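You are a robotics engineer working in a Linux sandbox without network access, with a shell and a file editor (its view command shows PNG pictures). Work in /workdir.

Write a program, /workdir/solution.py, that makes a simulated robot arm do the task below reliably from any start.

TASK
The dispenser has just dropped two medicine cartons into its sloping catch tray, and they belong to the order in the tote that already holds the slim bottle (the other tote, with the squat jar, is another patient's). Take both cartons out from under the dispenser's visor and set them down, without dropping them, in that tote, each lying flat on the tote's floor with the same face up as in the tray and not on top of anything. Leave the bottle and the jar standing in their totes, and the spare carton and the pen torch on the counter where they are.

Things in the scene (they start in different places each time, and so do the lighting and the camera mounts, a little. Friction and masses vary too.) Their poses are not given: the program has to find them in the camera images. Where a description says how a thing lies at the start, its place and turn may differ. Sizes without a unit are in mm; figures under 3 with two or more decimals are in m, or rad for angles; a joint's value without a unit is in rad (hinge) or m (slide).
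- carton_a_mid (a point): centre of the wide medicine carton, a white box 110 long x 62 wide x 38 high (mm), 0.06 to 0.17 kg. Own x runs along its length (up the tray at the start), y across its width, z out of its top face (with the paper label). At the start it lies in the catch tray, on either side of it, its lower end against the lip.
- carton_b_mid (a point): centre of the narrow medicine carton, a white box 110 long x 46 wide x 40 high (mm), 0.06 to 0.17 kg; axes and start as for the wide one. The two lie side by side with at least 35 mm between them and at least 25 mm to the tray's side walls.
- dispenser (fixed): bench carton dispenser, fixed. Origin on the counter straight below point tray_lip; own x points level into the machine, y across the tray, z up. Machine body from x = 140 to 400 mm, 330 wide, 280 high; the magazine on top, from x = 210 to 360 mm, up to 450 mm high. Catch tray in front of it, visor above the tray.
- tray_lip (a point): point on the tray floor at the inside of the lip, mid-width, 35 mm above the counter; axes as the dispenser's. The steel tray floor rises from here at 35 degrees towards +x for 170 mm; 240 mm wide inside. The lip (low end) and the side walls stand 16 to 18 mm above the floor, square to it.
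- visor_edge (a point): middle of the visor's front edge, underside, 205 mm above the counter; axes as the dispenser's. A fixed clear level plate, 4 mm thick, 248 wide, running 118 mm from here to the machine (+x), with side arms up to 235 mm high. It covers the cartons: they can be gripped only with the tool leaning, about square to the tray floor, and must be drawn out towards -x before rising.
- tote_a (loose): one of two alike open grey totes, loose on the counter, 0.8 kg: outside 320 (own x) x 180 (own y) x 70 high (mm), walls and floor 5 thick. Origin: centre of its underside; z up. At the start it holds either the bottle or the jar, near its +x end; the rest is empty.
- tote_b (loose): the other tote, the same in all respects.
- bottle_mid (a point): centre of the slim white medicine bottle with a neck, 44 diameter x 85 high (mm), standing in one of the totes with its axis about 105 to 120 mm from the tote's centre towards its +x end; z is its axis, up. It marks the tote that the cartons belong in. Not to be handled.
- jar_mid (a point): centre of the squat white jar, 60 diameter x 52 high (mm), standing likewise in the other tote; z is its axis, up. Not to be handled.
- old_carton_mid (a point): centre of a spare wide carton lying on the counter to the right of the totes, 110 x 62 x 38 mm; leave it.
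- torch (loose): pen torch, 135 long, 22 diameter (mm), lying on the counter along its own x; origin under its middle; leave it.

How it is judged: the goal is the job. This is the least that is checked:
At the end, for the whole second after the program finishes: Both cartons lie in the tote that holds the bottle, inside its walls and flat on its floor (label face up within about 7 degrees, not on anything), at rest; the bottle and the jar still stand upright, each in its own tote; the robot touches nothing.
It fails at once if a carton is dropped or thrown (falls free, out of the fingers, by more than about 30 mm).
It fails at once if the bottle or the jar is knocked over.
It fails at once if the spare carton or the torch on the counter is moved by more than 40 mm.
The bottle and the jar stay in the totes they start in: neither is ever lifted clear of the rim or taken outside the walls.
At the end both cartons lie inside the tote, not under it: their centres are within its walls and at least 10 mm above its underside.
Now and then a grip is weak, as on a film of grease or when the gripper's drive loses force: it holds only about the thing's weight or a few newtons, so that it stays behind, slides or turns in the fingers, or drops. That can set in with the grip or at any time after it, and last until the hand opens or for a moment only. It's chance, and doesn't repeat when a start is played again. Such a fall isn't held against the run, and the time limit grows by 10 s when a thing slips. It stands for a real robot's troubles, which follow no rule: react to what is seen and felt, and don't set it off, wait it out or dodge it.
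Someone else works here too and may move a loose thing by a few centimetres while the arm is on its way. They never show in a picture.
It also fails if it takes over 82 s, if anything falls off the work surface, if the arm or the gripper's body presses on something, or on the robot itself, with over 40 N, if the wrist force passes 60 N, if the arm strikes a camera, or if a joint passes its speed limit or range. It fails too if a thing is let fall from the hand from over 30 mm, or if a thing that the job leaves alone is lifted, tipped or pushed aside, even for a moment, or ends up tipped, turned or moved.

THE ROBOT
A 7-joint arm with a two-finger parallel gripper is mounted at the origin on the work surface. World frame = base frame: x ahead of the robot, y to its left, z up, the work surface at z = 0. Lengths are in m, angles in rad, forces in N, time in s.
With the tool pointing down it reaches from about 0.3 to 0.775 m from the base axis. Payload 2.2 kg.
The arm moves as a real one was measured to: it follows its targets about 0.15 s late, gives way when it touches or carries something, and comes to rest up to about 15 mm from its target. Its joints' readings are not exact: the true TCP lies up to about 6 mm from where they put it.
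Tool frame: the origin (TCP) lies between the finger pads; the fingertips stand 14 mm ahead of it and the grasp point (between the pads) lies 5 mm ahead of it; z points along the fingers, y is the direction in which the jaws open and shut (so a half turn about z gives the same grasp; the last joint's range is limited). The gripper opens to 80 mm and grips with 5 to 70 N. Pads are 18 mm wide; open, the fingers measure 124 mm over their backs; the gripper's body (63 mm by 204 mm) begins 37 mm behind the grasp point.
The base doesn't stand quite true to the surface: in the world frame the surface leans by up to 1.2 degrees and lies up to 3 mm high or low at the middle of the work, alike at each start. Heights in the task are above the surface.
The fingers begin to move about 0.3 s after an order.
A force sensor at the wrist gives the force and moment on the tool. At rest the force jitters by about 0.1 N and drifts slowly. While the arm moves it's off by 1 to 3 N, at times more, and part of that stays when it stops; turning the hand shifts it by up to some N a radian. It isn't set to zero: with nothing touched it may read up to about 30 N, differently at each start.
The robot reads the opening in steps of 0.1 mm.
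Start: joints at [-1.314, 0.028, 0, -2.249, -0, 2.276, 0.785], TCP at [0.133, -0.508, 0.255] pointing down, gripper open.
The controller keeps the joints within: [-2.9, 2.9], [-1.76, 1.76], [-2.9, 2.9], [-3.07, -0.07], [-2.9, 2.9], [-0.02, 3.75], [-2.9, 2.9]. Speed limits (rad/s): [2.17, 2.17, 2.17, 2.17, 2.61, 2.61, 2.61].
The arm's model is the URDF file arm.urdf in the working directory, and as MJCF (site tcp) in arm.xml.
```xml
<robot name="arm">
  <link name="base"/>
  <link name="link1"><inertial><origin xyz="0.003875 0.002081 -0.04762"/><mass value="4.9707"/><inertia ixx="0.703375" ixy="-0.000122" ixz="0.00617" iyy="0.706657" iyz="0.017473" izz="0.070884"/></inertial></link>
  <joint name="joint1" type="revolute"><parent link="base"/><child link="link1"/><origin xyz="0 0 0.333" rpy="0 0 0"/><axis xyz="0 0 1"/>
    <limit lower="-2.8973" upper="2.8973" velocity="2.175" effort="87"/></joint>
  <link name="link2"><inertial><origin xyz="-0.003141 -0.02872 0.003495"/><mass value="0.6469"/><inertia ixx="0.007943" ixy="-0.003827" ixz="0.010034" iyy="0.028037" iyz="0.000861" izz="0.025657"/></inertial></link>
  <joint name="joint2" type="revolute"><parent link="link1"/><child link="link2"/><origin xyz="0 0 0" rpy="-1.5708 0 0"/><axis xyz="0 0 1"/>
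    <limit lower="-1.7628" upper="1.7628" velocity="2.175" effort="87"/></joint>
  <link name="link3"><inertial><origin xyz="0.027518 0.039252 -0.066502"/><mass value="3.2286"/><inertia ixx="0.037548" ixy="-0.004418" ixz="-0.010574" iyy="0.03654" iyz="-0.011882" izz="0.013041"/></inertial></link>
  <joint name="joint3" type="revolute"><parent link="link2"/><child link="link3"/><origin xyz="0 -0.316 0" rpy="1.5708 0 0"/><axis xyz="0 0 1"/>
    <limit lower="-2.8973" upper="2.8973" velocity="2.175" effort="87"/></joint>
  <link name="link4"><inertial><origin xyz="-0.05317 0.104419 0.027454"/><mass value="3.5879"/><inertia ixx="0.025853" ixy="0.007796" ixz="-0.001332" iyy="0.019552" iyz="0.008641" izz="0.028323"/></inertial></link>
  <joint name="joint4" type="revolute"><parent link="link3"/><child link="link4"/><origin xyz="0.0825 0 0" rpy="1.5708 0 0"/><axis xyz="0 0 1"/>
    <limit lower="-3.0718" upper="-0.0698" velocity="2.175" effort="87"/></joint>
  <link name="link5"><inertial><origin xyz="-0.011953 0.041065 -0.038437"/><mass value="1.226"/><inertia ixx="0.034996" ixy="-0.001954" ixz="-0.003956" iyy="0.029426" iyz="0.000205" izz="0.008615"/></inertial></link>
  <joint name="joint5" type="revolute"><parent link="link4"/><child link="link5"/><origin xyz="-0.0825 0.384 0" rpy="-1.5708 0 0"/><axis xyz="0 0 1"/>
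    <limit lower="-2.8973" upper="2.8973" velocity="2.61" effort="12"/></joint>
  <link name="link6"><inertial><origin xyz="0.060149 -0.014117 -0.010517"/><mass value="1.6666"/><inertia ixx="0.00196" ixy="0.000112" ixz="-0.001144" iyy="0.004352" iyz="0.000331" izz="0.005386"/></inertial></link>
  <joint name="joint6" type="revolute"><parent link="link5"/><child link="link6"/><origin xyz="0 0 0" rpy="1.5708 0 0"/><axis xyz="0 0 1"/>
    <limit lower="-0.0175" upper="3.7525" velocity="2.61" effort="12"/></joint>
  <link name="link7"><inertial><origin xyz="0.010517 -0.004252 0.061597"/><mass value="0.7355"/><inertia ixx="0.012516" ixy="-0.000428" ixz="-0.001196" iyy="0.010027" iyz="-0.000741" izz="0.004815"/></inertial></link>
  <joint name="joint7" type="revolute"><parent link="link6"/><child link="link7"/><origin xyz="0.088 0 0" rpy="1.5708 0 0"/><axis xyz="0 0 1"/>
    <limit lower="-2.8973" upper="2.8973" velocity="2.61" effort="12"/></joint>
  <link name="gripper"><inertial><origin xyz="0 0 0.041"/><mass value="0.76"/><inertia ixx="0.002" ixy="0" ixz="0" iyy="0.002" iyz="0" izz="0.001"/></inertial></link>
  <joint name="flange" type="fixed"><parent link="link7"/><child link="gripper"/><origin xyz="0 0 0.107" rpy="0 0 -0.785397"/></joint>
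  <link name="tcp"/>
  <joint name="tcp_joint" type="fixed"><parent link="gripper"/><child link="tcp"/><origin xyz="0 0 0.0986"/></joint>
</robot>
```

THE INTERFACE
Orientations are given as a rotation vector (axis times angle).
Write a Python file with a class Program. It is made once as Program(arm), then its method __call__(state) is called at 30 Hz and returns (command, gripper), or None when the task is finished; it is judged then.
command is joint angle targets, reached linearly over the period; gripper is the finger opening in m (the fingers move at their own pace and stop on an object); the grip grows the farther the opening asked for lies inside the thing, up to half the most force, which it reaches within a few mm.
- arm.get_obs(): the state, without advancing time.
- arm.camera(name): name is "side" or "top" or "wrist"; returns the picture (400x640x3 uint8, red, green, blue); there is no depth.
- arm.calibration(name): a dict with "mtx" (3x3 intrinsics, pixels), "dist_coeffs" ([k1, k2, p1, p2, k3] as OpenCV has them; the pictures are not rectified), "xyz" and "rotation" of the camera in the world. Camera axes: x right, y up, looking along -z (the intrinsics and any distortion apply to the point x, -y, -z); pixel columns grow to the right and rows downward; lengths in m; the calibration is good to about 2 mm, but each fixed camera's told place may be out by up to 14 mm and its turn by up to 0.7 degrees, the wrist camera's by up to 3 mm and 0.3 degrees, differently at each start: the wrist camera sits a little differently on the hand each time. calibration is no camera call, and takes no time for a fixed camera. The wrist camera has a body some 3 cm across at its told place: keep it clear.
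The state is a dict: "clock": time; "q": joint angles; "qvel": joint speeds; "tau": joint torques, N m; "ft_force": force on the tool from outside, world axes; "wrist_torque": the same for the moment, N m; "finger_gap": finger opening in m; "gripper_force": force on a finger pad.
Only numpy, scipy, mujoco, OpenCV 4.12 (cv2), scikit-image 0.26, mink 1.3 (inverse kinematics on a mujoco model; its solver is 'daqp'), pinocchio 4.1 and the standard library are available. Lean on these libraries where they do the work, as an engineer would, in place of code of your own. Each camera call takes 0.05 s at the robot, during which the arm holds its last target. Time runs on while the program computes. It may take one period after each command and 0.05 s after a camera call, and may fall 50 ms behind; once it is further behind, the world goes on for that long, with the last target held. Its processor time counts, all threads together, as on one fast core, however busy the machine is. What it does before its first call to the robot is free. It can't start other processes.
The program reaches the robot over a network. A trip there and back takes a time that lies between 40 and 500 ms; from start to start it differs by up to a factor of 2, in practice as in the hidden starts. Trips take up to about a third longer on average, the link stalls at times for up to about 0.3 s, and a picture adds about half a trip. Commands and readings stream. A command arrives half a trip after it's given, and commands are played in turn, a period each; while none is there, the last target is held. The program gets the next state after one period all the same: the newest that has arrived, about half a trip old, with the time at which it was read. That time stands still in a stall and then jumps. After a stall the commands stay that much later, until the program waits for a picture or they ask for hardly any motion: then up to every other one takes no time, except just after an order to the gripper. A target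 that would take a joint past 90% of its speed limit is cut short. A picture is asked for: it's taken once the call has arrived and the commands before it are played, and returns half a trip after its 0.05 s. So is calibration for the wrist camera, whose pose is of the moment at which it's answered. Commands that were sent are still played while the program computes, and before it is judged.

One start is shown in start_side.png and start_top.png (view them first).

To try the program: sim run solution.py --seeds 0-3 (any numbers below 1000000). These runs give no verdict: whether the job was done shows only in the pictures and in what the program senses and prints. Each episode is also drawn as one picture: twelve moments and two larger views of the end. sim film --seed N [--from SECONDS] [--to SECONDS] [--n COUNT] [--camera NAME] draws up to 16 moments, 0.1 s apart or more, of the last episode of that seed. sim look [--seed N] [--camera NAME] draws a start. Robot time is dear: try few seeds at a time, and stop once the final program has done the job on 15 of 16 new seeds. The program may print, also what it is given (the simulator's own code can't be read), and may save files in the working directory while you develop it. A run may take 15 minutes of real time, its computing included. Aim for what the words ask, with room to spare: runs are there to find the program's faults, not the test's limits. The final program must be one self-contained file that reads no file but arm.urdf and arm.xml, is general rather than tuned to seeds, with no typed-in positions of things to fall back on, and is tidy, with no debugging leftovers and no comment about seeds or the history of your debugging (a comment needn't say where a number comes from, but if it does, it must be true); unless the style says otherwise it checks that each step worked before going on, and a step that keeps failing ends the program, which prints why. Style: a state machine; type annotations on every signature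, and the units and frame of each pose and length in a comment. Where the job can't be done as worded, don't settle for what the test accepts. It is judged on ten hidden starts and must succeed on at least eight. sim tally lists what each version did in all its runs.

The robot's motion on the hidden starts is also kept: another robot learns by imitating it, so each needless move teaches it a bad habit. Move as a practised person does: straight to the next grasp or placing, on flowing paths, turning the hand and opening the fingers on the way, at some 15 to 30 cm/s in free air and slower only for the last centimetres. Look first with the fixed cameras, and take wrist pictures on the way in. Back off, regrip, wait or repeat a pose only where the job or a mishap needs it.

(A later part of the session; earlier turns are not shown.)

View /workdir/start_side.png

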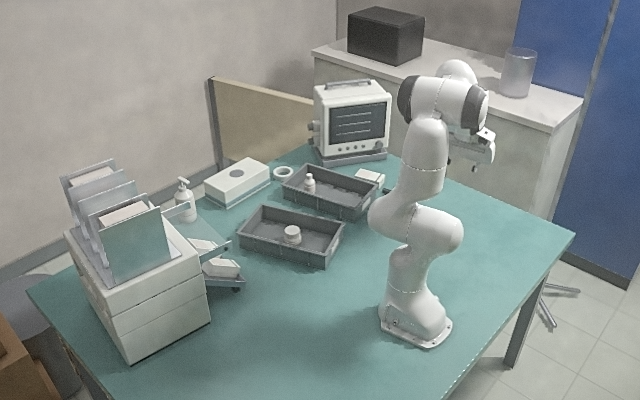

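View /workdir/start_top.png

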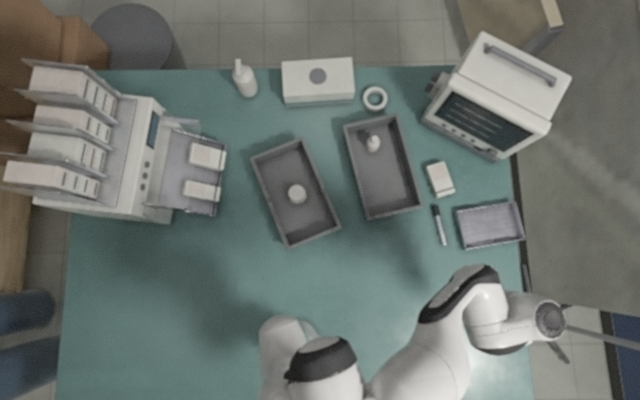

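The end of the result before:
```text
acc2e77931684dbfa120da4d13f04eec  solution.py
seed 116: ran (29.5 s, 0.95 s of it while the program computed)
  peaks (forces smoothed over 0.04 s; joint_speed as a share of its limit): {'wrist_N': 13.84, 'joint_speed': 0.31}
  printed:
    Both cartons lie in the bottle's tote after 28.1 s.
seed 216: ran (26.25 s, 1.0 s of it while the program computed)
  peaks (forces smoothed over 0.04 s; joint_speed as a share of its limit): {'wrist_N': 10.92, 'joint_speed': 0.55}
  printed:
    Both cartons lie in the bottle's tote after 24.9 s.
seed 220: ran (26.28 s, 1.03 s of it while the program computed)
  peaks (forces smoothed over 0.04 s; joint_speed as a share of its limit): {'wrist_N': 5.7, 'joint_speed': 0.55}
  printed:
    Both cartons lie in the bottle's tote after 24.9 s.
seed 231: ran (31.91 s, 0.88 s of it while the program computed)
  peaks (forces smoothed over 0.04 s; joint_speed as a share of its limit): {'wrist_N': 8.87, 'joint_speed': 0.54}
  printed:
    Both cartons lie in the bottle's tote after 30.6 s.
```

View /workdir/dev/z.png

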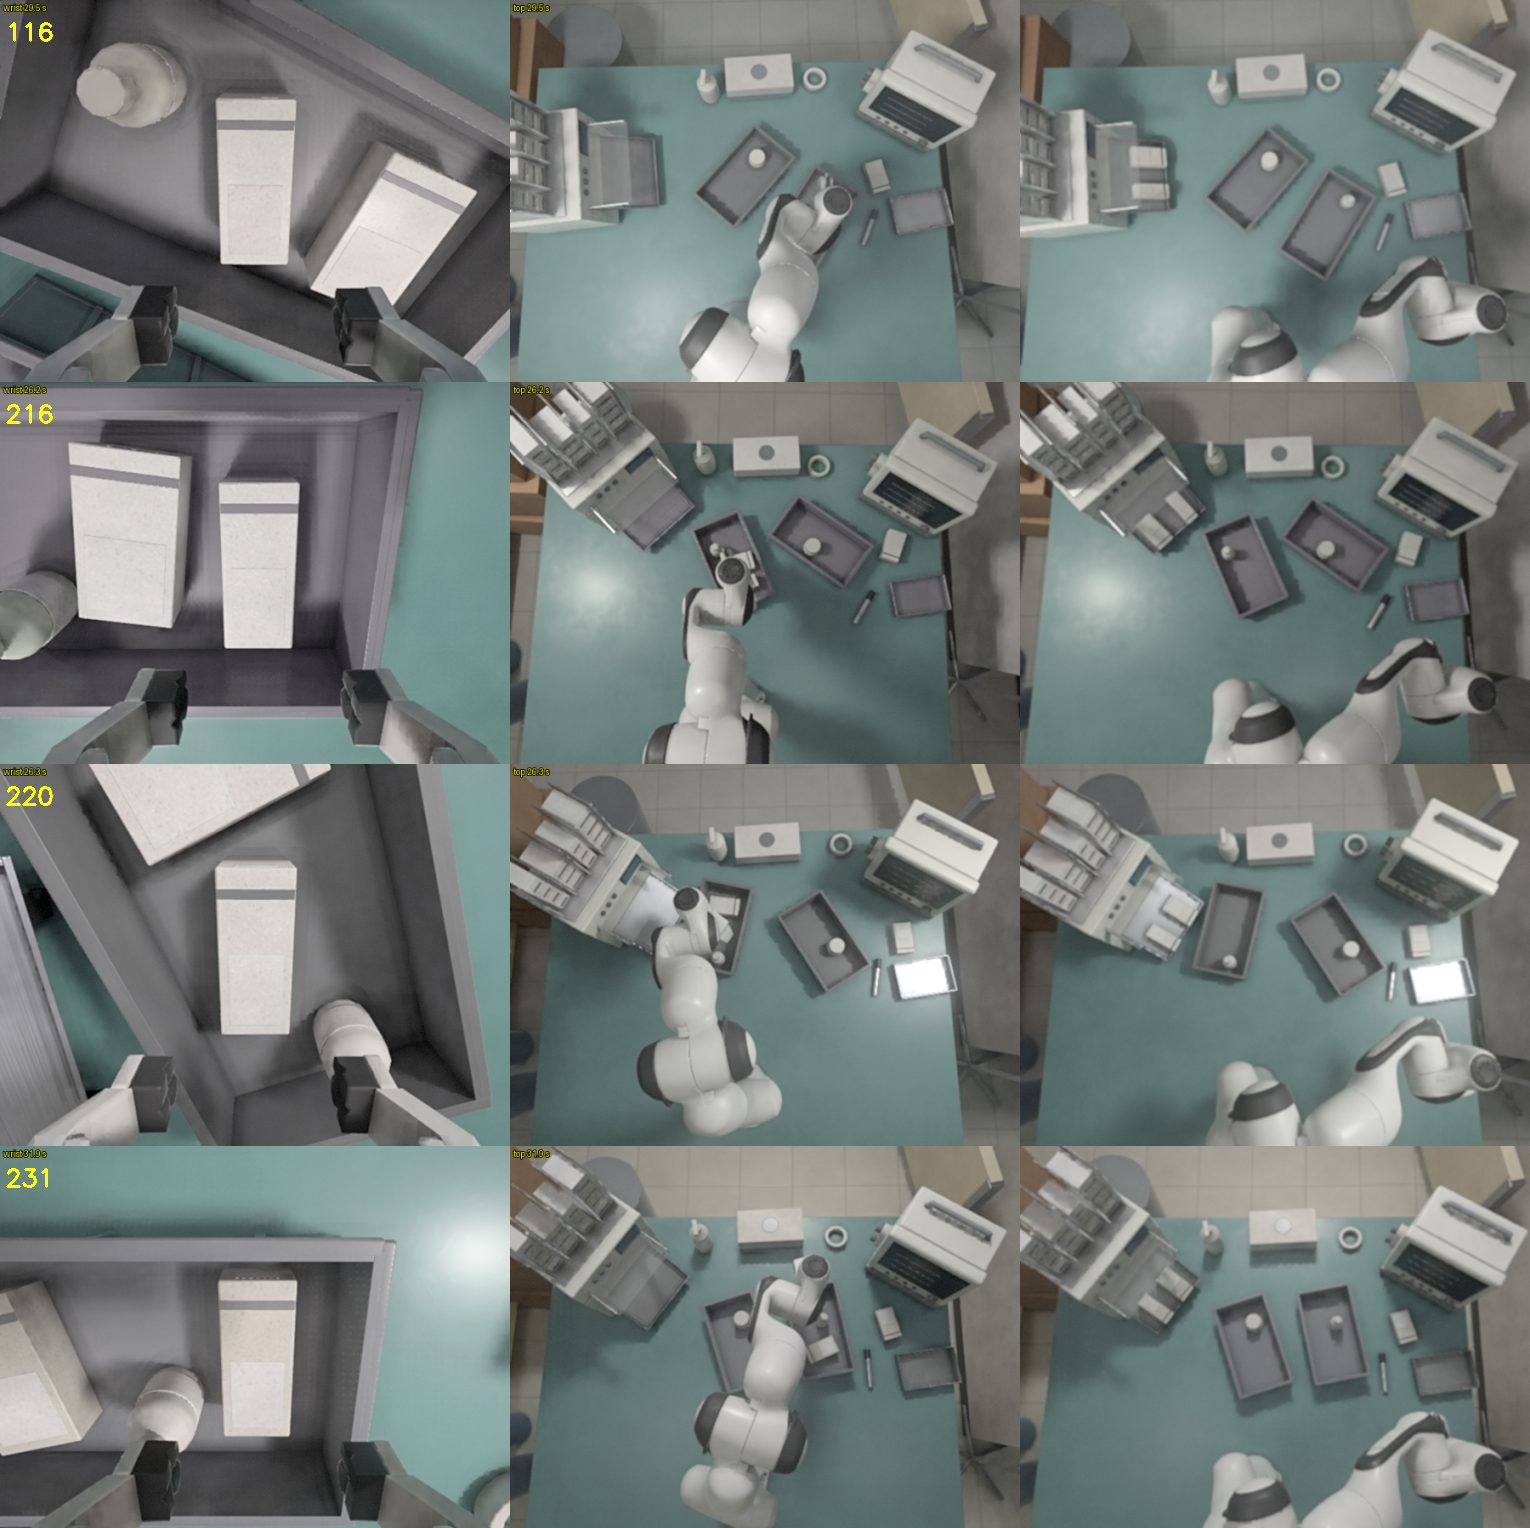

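```bash
cd /workdir && sim run solution.py --seeds 120-123 | grep -v drawn && python3 dev/ends.py {120..123} && cp dev/z.png dev/z1.png && sim run solution.py --seeds 124-127 | grep -v drawn && python3 dev/ends.py {124..127}
```

View /workdir/dev/z1.png

View /workdir/dev/z.png

```text
seed 120: ran (28.3 s, 0.97 s of it while the program computed)
  peaks (forces smoothed over 0.04 s; joint_speed as a share of its limit): {'wrist_N': 8.84, 'joint_speed': 0.55}
  printed:
    Both cartons lie in the bottle's tote after 26.9 s.
seed 121: ran (25.91 s, 0.97 s of it while the program computed)
  peaks (forces smoothed over 0.04 s; joint_speed as a share of its limit): {'wrist_N': 9.31, 'joint_speed': 0.54}
  printed:
    Both cartons lie in the bottle's tote after 24.6 s.
seed 122: ran (28.56 s, 0.97 s of it while the program computed)
  peaks (forces smoothed over 0.04 s; joint_speed as a share of its limit): {'wrist_N': 9.47, 'joint_speed': 0.42}
  printed:
    Both cartons lie in the bottle's tote after 27.2 s.
seed 123: ran (27.31 s, 1.0 s of it while the program computed)
  peaks (forces smoothed over 0.04 s; joint_speed as a share of its limit): {'wrist_N': 7.56, 'joint_speed': 0.53}
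  printed:
    Both cartons lie in the bottle's tote after 26.0 s.
4 run
seed 124: ran (26.58 s, 1.04 s of it while the program computed)
  peaks (forces smoothed over 0.04 s; joint_speed as a share of its limit): {'wrist_N': 9.48, 'joint_speed': 0.35}
  printed:
    Both cartons lie in the bottle's tote after 25.2 s.
seed 125: ran (25.92 s, 1.06 s of it while the program computed)
  peaks (forces smoothed over 0.04 s; joint_speed as a share of its limit): {'wrist_N': 7.41, 'joint_speed': 0.48}
  printed:
    Both cartons lie in the bottle's tote after 24.4 s.
seed 126: ran (35.78 s, 1.43 s of it while the program computed)
  peaks (forces smoothed over 0.04 s; joint_speed as a share of its limit): {'wrist_N': 8.45, 'joint_speed': 0.54}
  printed:
    7.4 s, CARRY: the wide carton slipped out
    11.8 s, CARRY: the wide carton slipped out
    Both cartons lie in the bottle's tote after 34.4 s.
seed 127: ran (25.88 s, 1.03 s of it while the program computed)
  peaks (forces smoothed over 0.04 s; joint_speed as a share of its limit): {'wrist_N': 8.31, 'joint_speed': 0.54}
  printed:
    Both cartons lie in the bottle's tote after 24.5 s.
4 run
```

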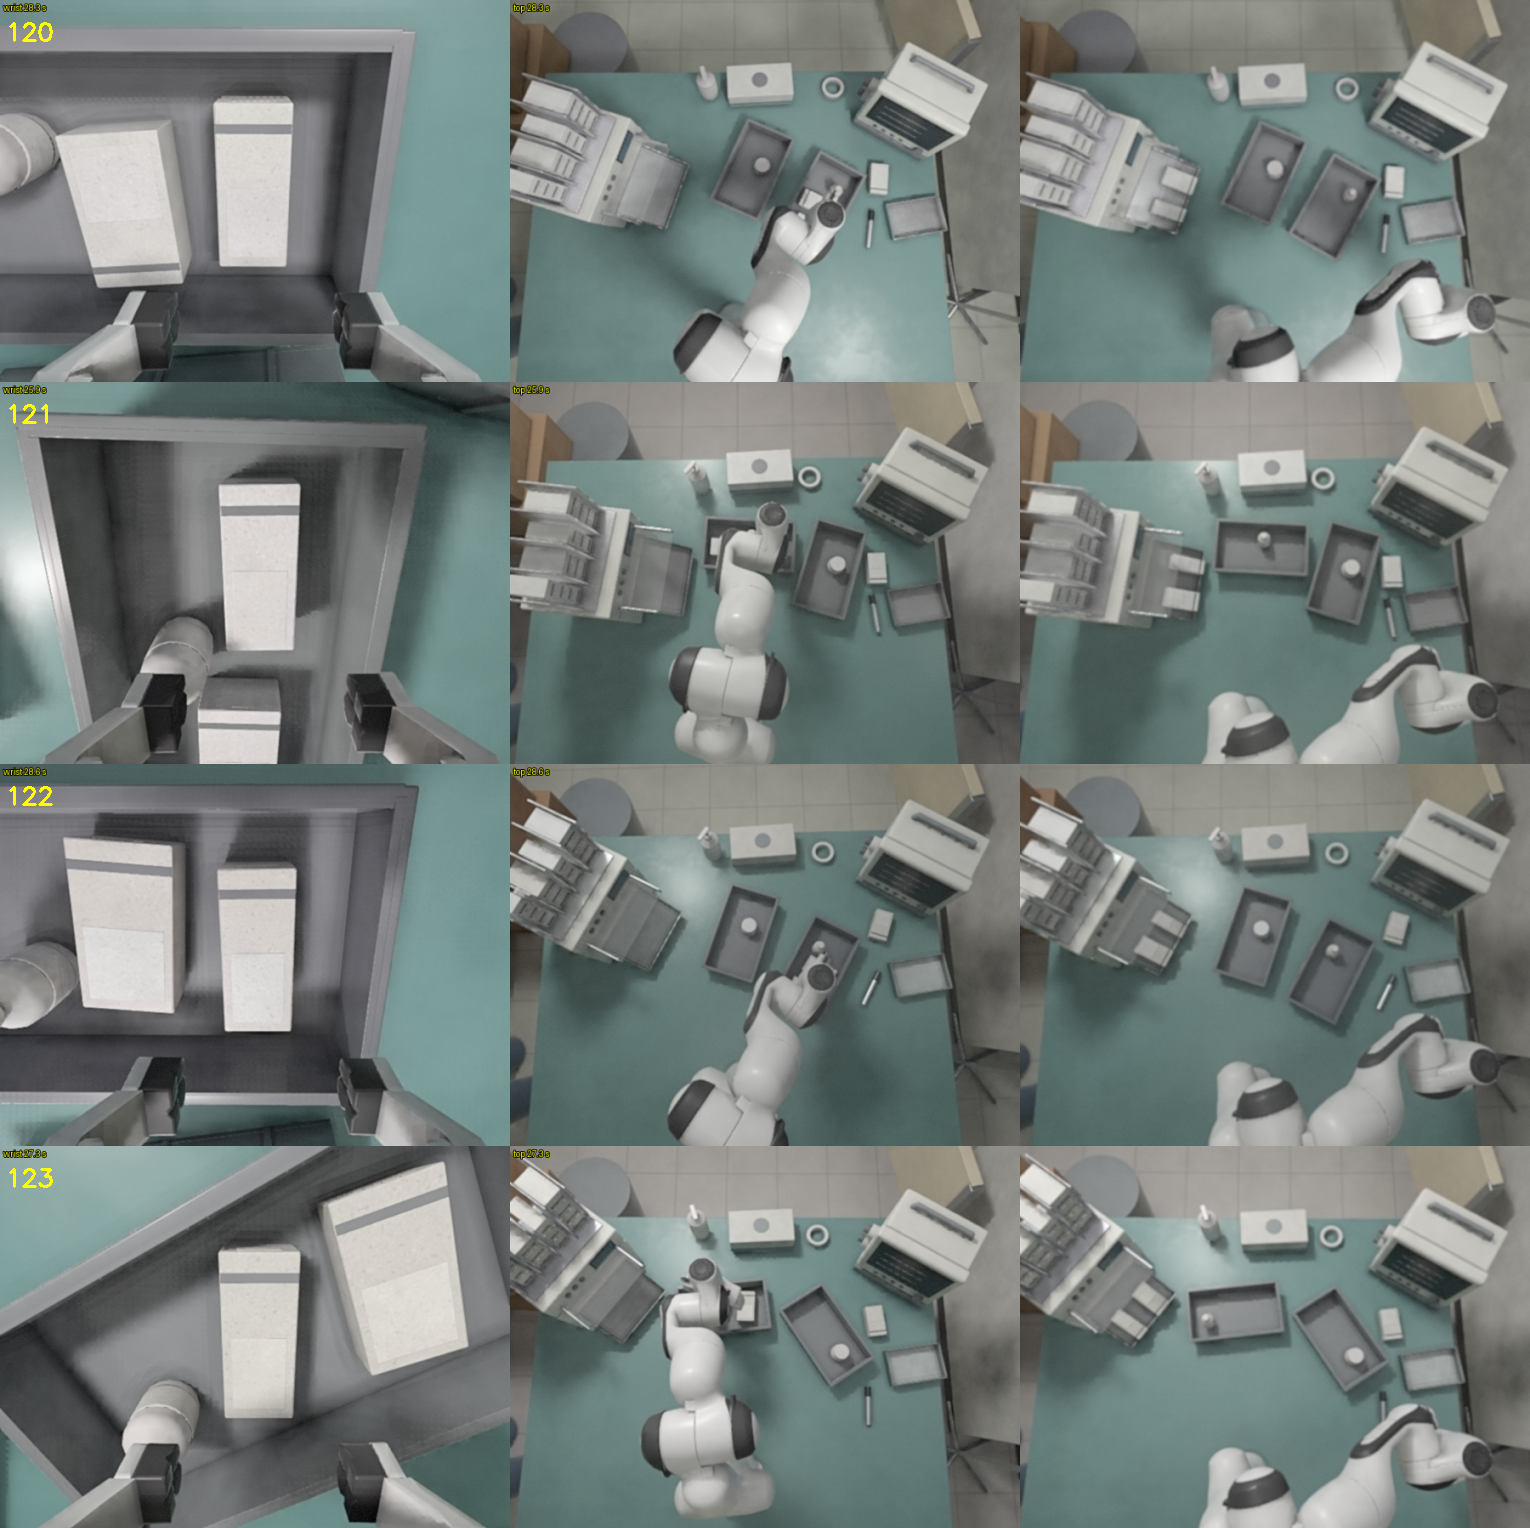

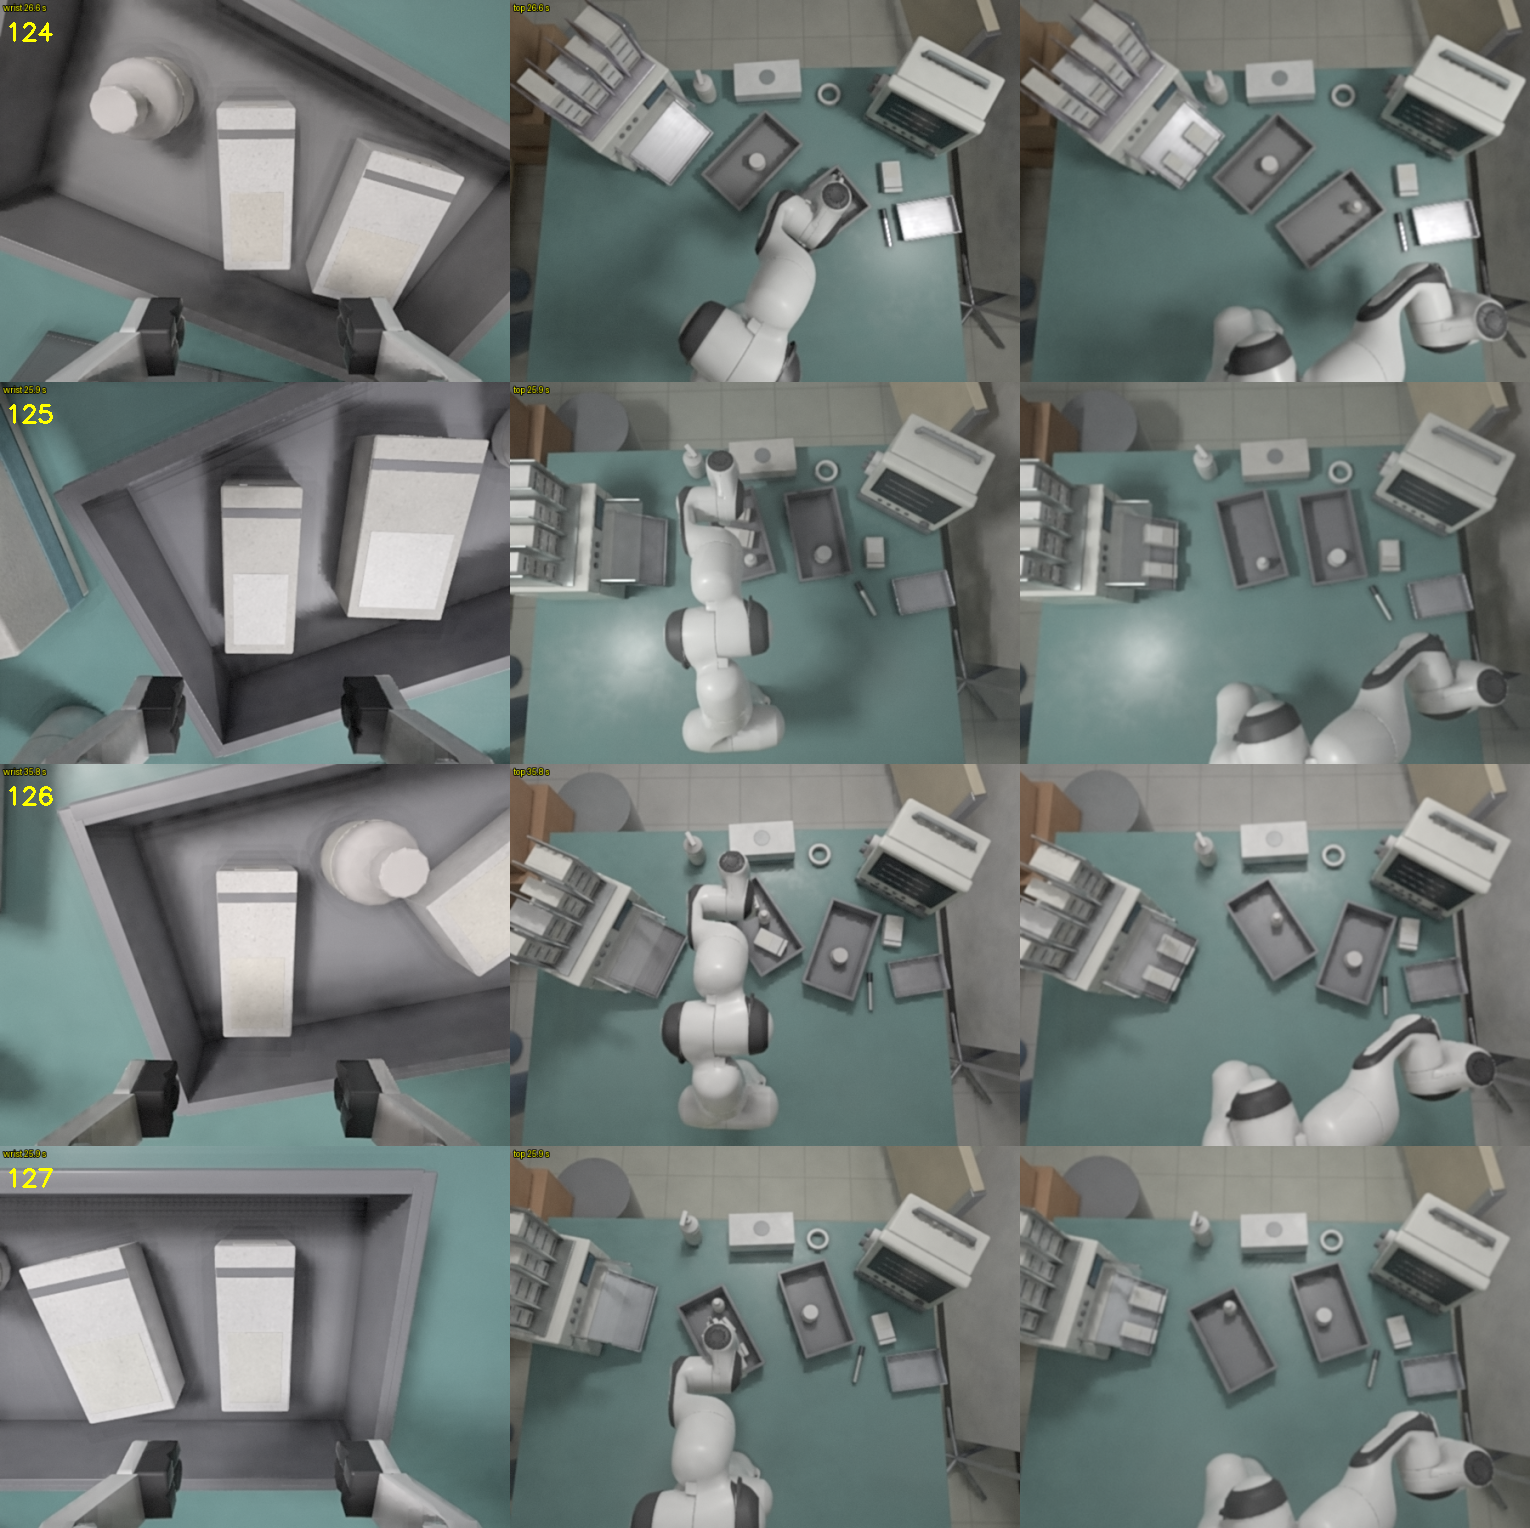

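```bash
cd /workdir && a=$(sim film --seed 126 --from 6.7 --to 8.1 --n 8 --camera wrist | grep -o '/.*png'); b=$(sim film --seed 126 --from 11.0 --to 12.4 --n 8 --camera wrist| grep -o '/.*png'); python3 -c "
import cv2,numpy as np
cv2.imwrite('dev/z.png',np.vstack([cv2.imread('$a'),cv2.imread('$b')]))"; sim run solution.py --seeds 126 | grep -v drawn
```

View /workdir/dev/z.png

```text
seed 126: ran (27.41 s, 0.96 s of it while the program computed)
  peaks (forces smoothed over 0.04 s; joint_speed as a share of its limit): {'wrist_N': 9.62, 'joint_speed': 0.55}
  printed:
    Both cartons lie in the bottle's tote after 26.1 s.
1 run
```

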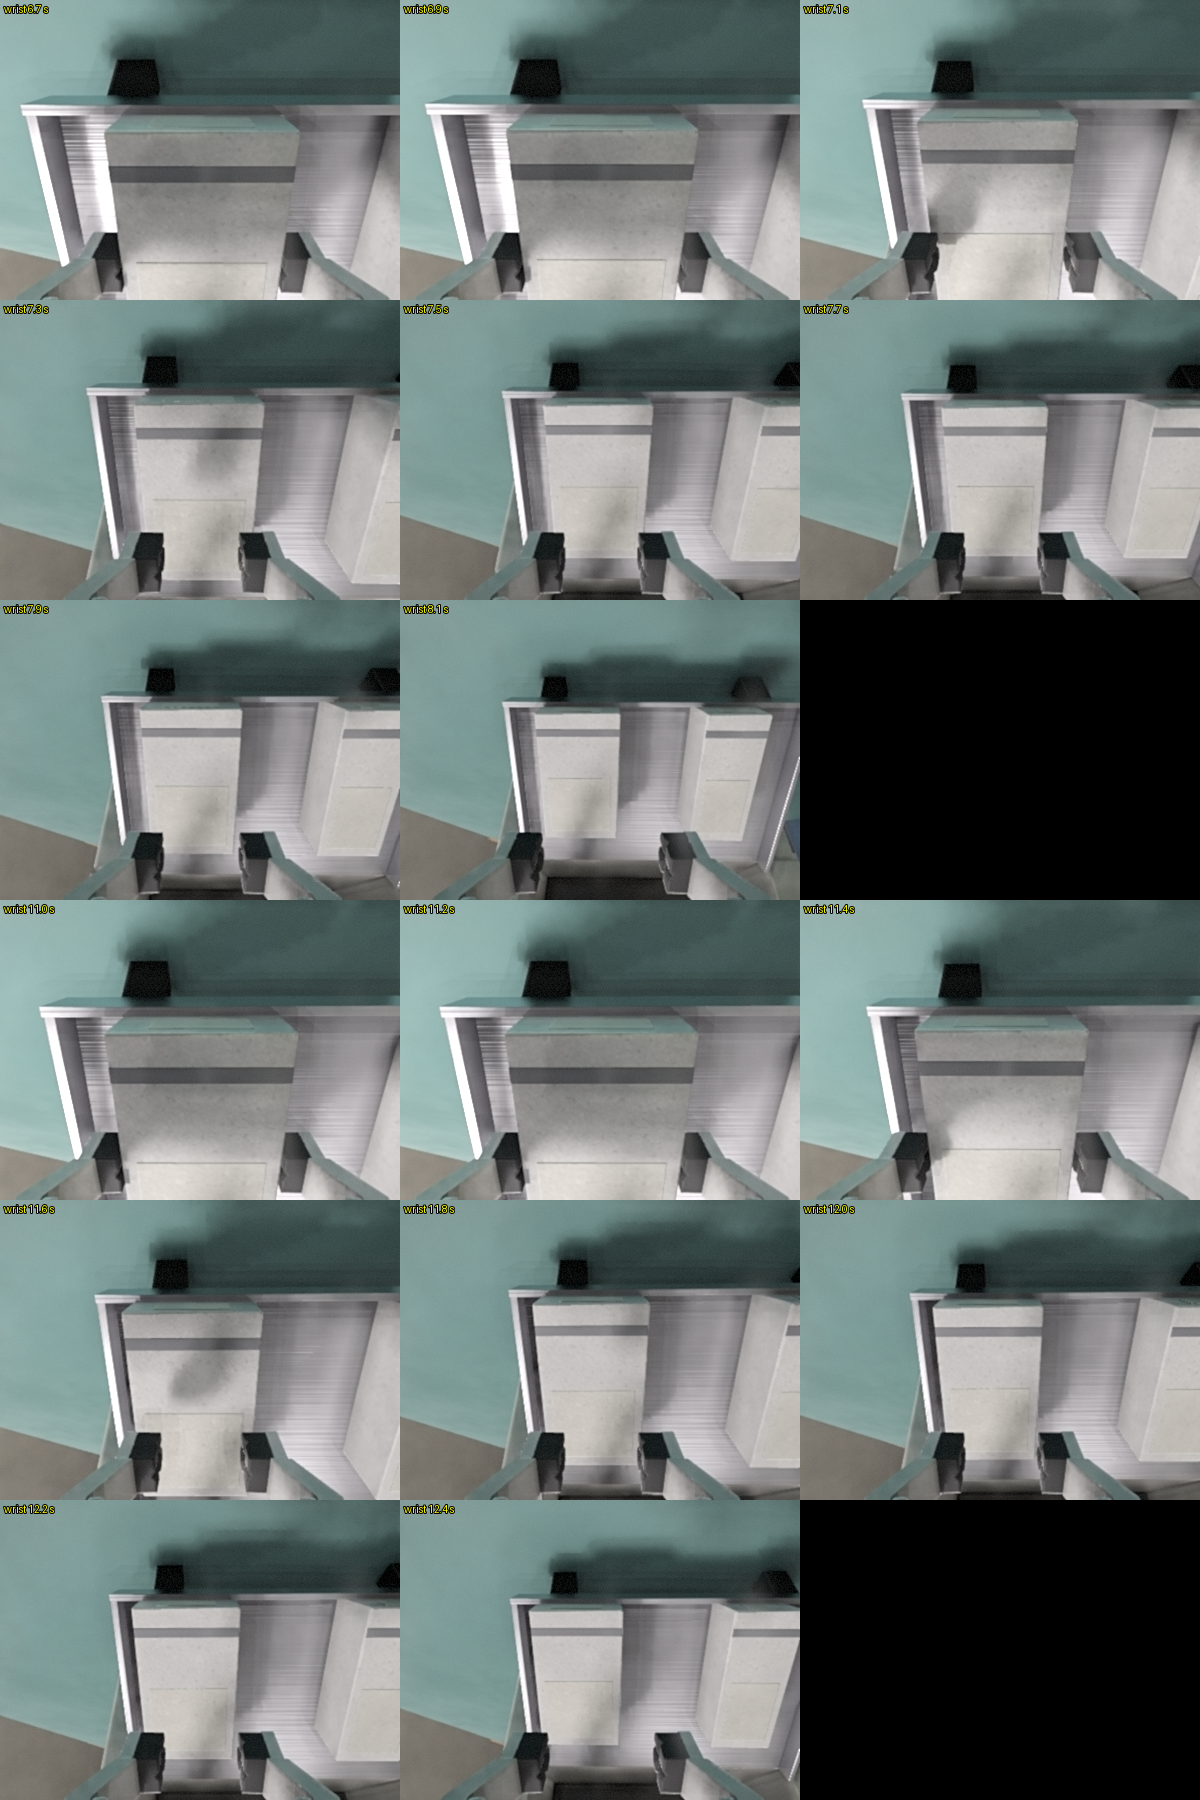

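```bash
cd /workdir && sim run solution.py --seeds 128-131 | grep -v drawn && python3 dev/ends.py {128..131} && cp dev/z.png dev/z1.png && sim run solution.py --seeds 132-135 | grep -v drawn && python3 dev/ends.py {132..135}
```

View /workdir/dev/z1.png

View /workdir/dev/z.png

```text
seed 128: ran (28.6 s, 1.16 s of it while the program computed)
  peaks (forces smoothed over 0.04 s; joint_speed as a share of its limit): {'wrist_N': 11.02, 'joint_speed': 0.55}
  printed:
    Both cartons lie in the bottle's tote after 27.3 s.
seed 129: ran (30.34 s, 1.13 s of it while the program computed)
  peaks (forces smoothed over 0.04 s; joint_speed as a share of its limit): {'wrist_N': 8.41, 'joint_speed': 0.54}
  printed:
    18.8 s, CARRY: the narrow carton slipped out
    Both cartons lie in the bottle's tote after 29.0 s.
seed 130: ran (27.66 s, 1.02 s of it while the program computed)
  peaks (forces smoothed over 0.04 s; joint_speed as a share of its limit): {'wrist_N': 7.03, 'joint_speed': 0.53}
  printed:
    Both cartons lie in the bottle's tote after 26.3 s.
seed 131: ran (28.47 s, 0.98 s of it while the program computed)
  peaks (forces smoothed over 0.04 s; joint_speed as a share of its limit): {'wrist_N': 10.0, 'joint_speed': 0.4}
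  printed:
    Both cartons lie in the bottle's tote after 27.1 s.
4 run
seed 132: ran (27.69 s, 1.07 s of it while the program computed)
  peaks (forces smoothed over 0.04 s; joint_speed as a share of its limit): {'wrist_N': 7.66, 'joint_speed': 0.54}
  printed:
    Both cartons lie in the bottle's tote after 26.3 s.
seed 133: ran (27.87 s, 0.98 s of it while the program computed)
  peaks (forces smoothed over 0.04 s; joint_speed as a share of its limit): {'wrist_N': 7.0, 'joint_speed': 0.28}
  printed:
    Both cartons lie in the bottle's tote after 26.5 s.
seed 134: ran (29.53 s, 0.98 s of it while the program computed)
  peaks (forces smoothed over 0.04 s; joint_speed as a share of its limit): {'wrist_N': 11.82, 'joint_speed': 0.54}
  printed:
    Both cartons lie in the bottle's tote after 28.2 s.
seed 135: ran (26.37 s, 0.98 s of it while the program computed)
  peaks (forces smoothed over 0.04 s; joint_speed as a share of its limit): {'wrist_N': 8.51, 'joint_speed': 0.55}
  printed:
    Both cartons lie in the bottle's tote after 25.0 s.
4 run
```

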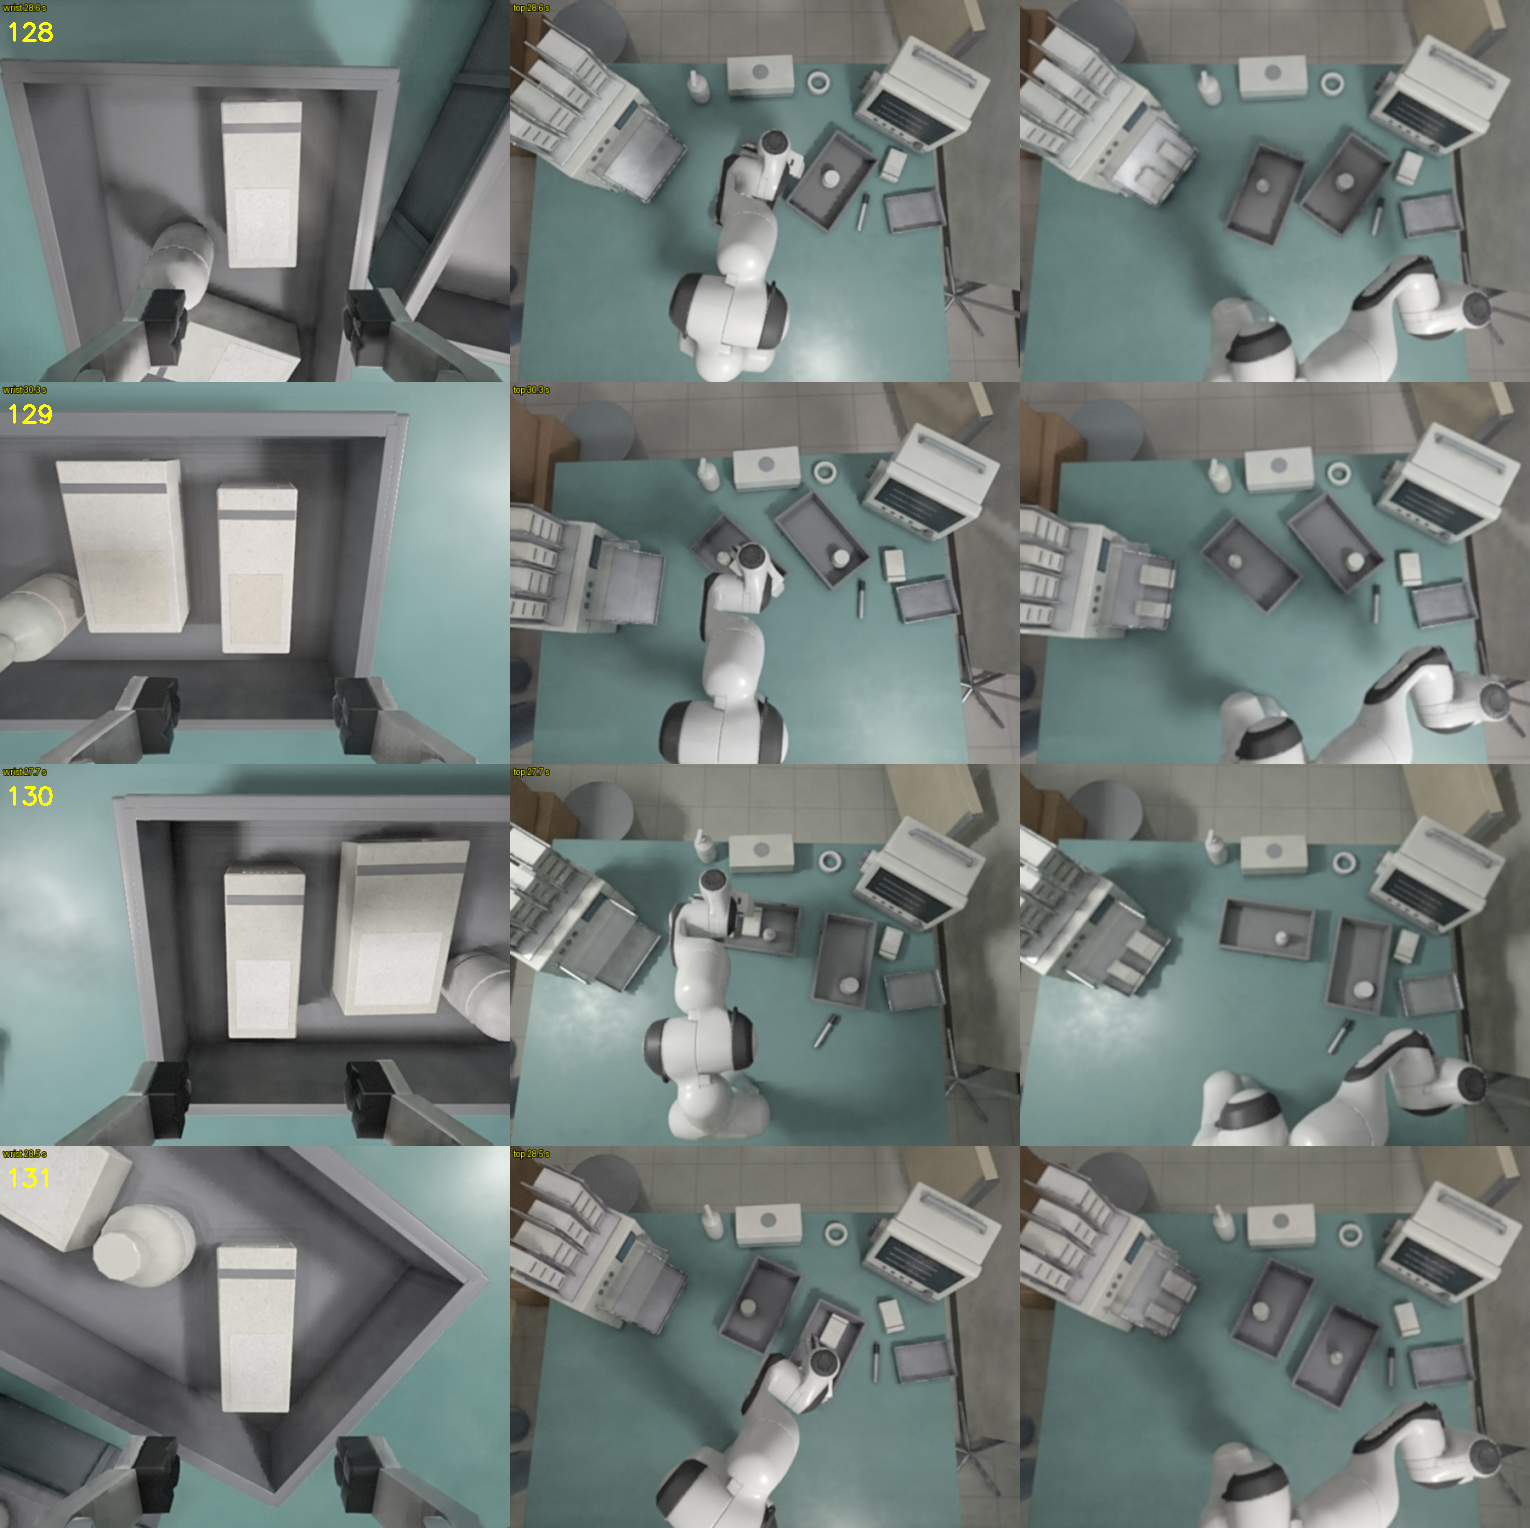

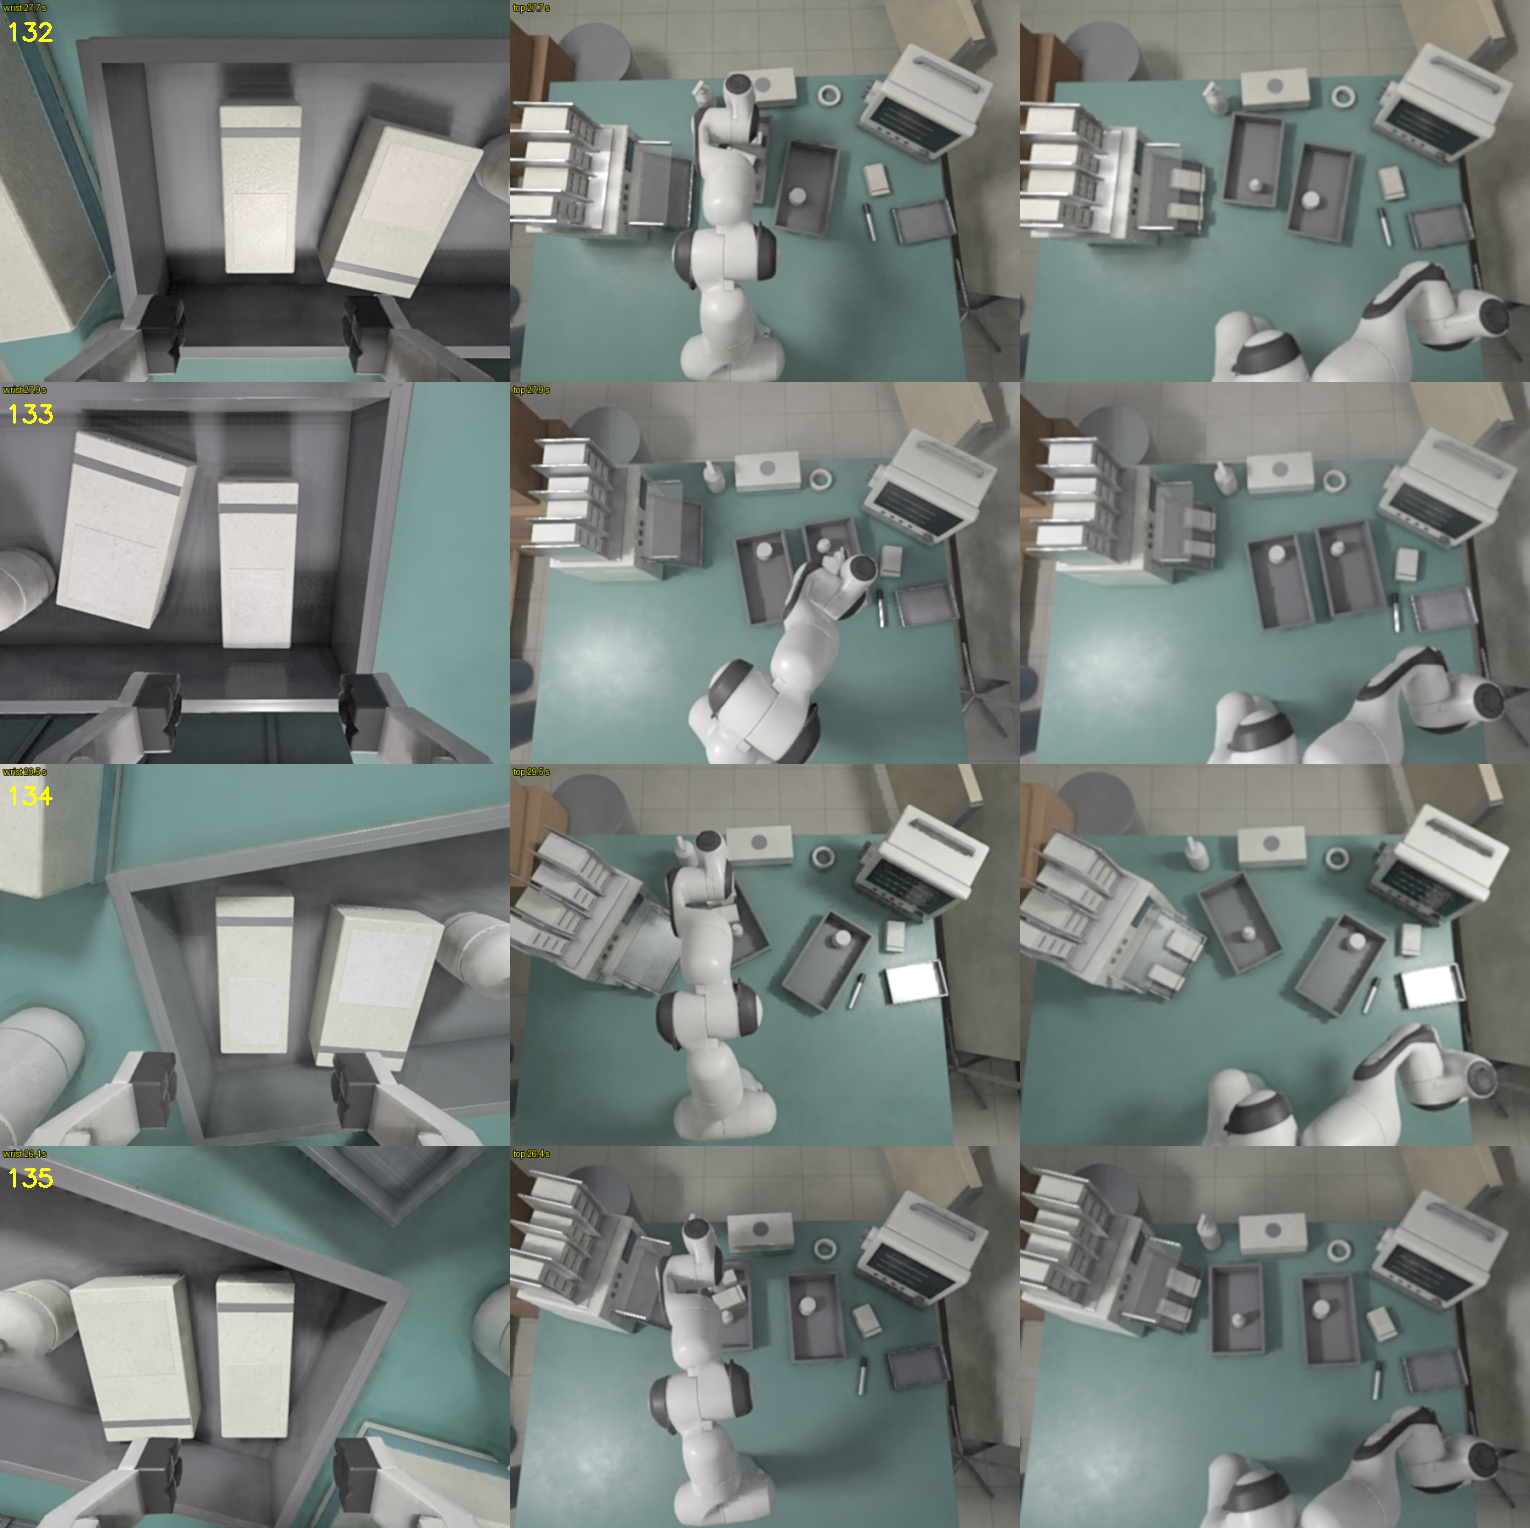

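```bash
cd /workdir && md5sum solution.py; grep -n -i "seed\|debug\|note(\|open(\|pickle\|from_xml" solution.py; awk 'length>120' solution.py | wc -l; python3 - <<'E'
import ast
for n in ast.walk(ast.parse(open('solution.py').read())):
    if isinstance(n,ast.FunctionDef) and (n.returns is None or any(a.annotation is None and a.arg!='self' for a in n.args.args+n.args.kwonlyargs)):print('unannotated',n.name)
E
sim tally | tail -25; cp $(sim film --seed 129 --from 18.0 --to 19.4 --n 8 --camera wrist | grep -o '/.*png') dev/z.png
```

View /workdir/dev/z.png

```text
acc2e77931684dbfa120da4d13f04eec  solution.py
922:        self.model = mujoco.MjModel.from_xml_path("arm.xml")
0
versions 1-10: 53 runs
version 11, dev/mis_ours.py: 1 runs, on seeds 14; peak wrist force 6 N, highest fall 0 mm, largest shift of a thing to be left alone 0 mm
version 12, dev/mis_ours.py: 1 runs, on seeds 14; peak wrist force 7 N, highest fall 0 mm, largest shift of a thing to be left alone 0 mm
version 13, dev/mis_moved.py: 2 runs, on seeds 17-18; peak wrist force 30 N, highest fall 0 mm, largest shift of a thing to be left alone 0 mm
version 14, dev/limp.py: 1 runs, on seeds 14; peak wrist force 7 N, highest fall 0 mm, largest shift of a thing to be left alone 0 mm
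version 15, dev/limp.py: 1 runs, on seeds 14; peak wrist force 7 N, highest fall 0 mm, largest shift of a thing to be left alone 0 mm
version 16, dev/limp.py: 1 runs, on seeds 12; peak wrist force 3 N, highest fall 22 mm, largest shift of a thing to be left alone 0 mm
version 17, dev/limp.py: 1 runs, on seeds 12; peak wrist force 6 N, highest fall 14 mm, largest shift of a thing to be left alone 0 mm
version 18, dev/limp.py: 2 runs, on seeds 12-13; peak wrist force 8 N, highest fall 115 mm, largest shift of a thing to be left alone 0 mm
version 19, solution.py: 8 runs, on seeds 100-107; peak wrist force 10 N, highest fall 0 mm, largest shift of a thing to be left alone 0 mm
version 20, solution.py: 12 runs, on seeds 108-119; peak wrist force 10 N, highest fall 0 mm, largest shift of a thing to be left alone 0 mm
version 21, dev/surv.py: 40 runs, on seeds 200-239; peak wrist force 0 N, highest fall 0 mm, largest shift of a thing to be left alone 0 mm
version 22, solution.py as it stands: 21 runs, on seeds 116,120-135,216,220,231; peak wrist force 14 N, highest fall 0 mm, largest shift of a thing to be left alone 0 mm
```

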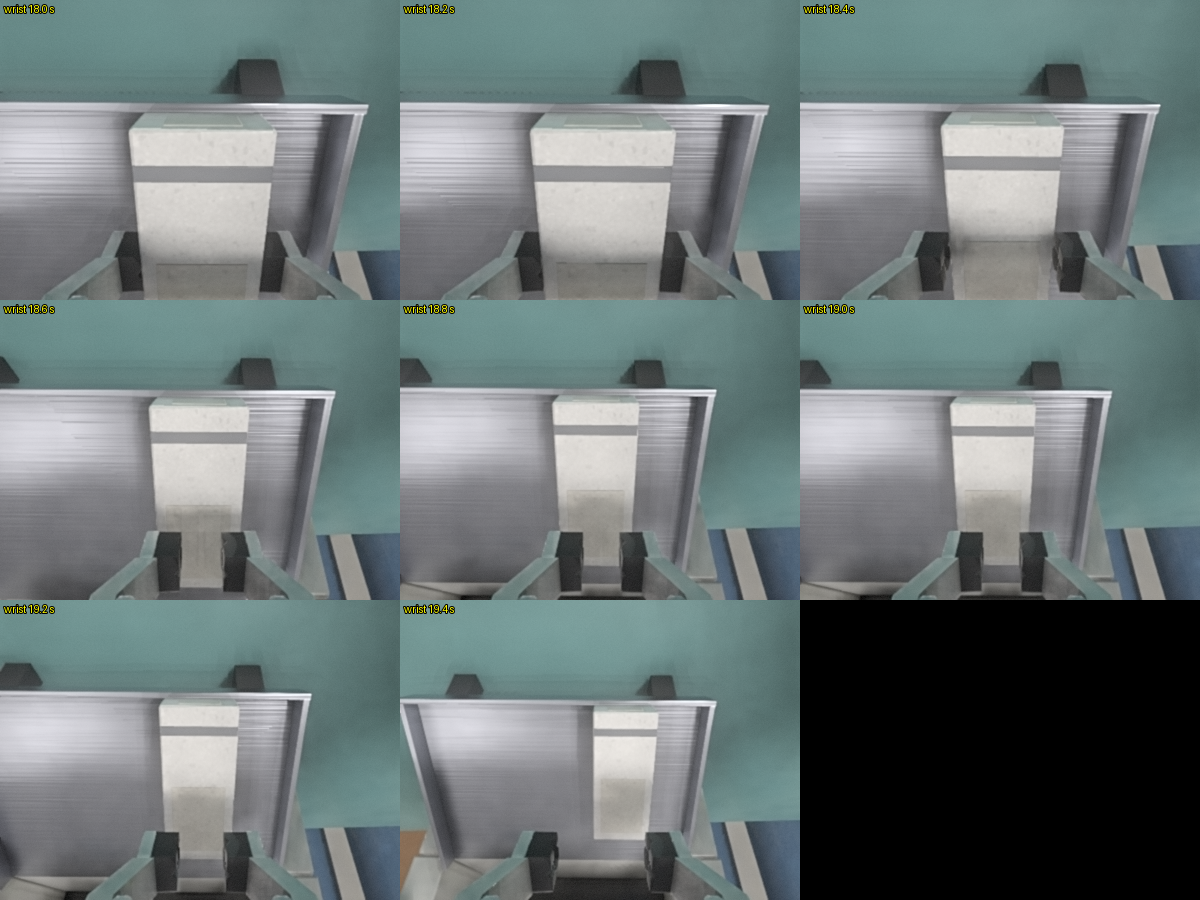

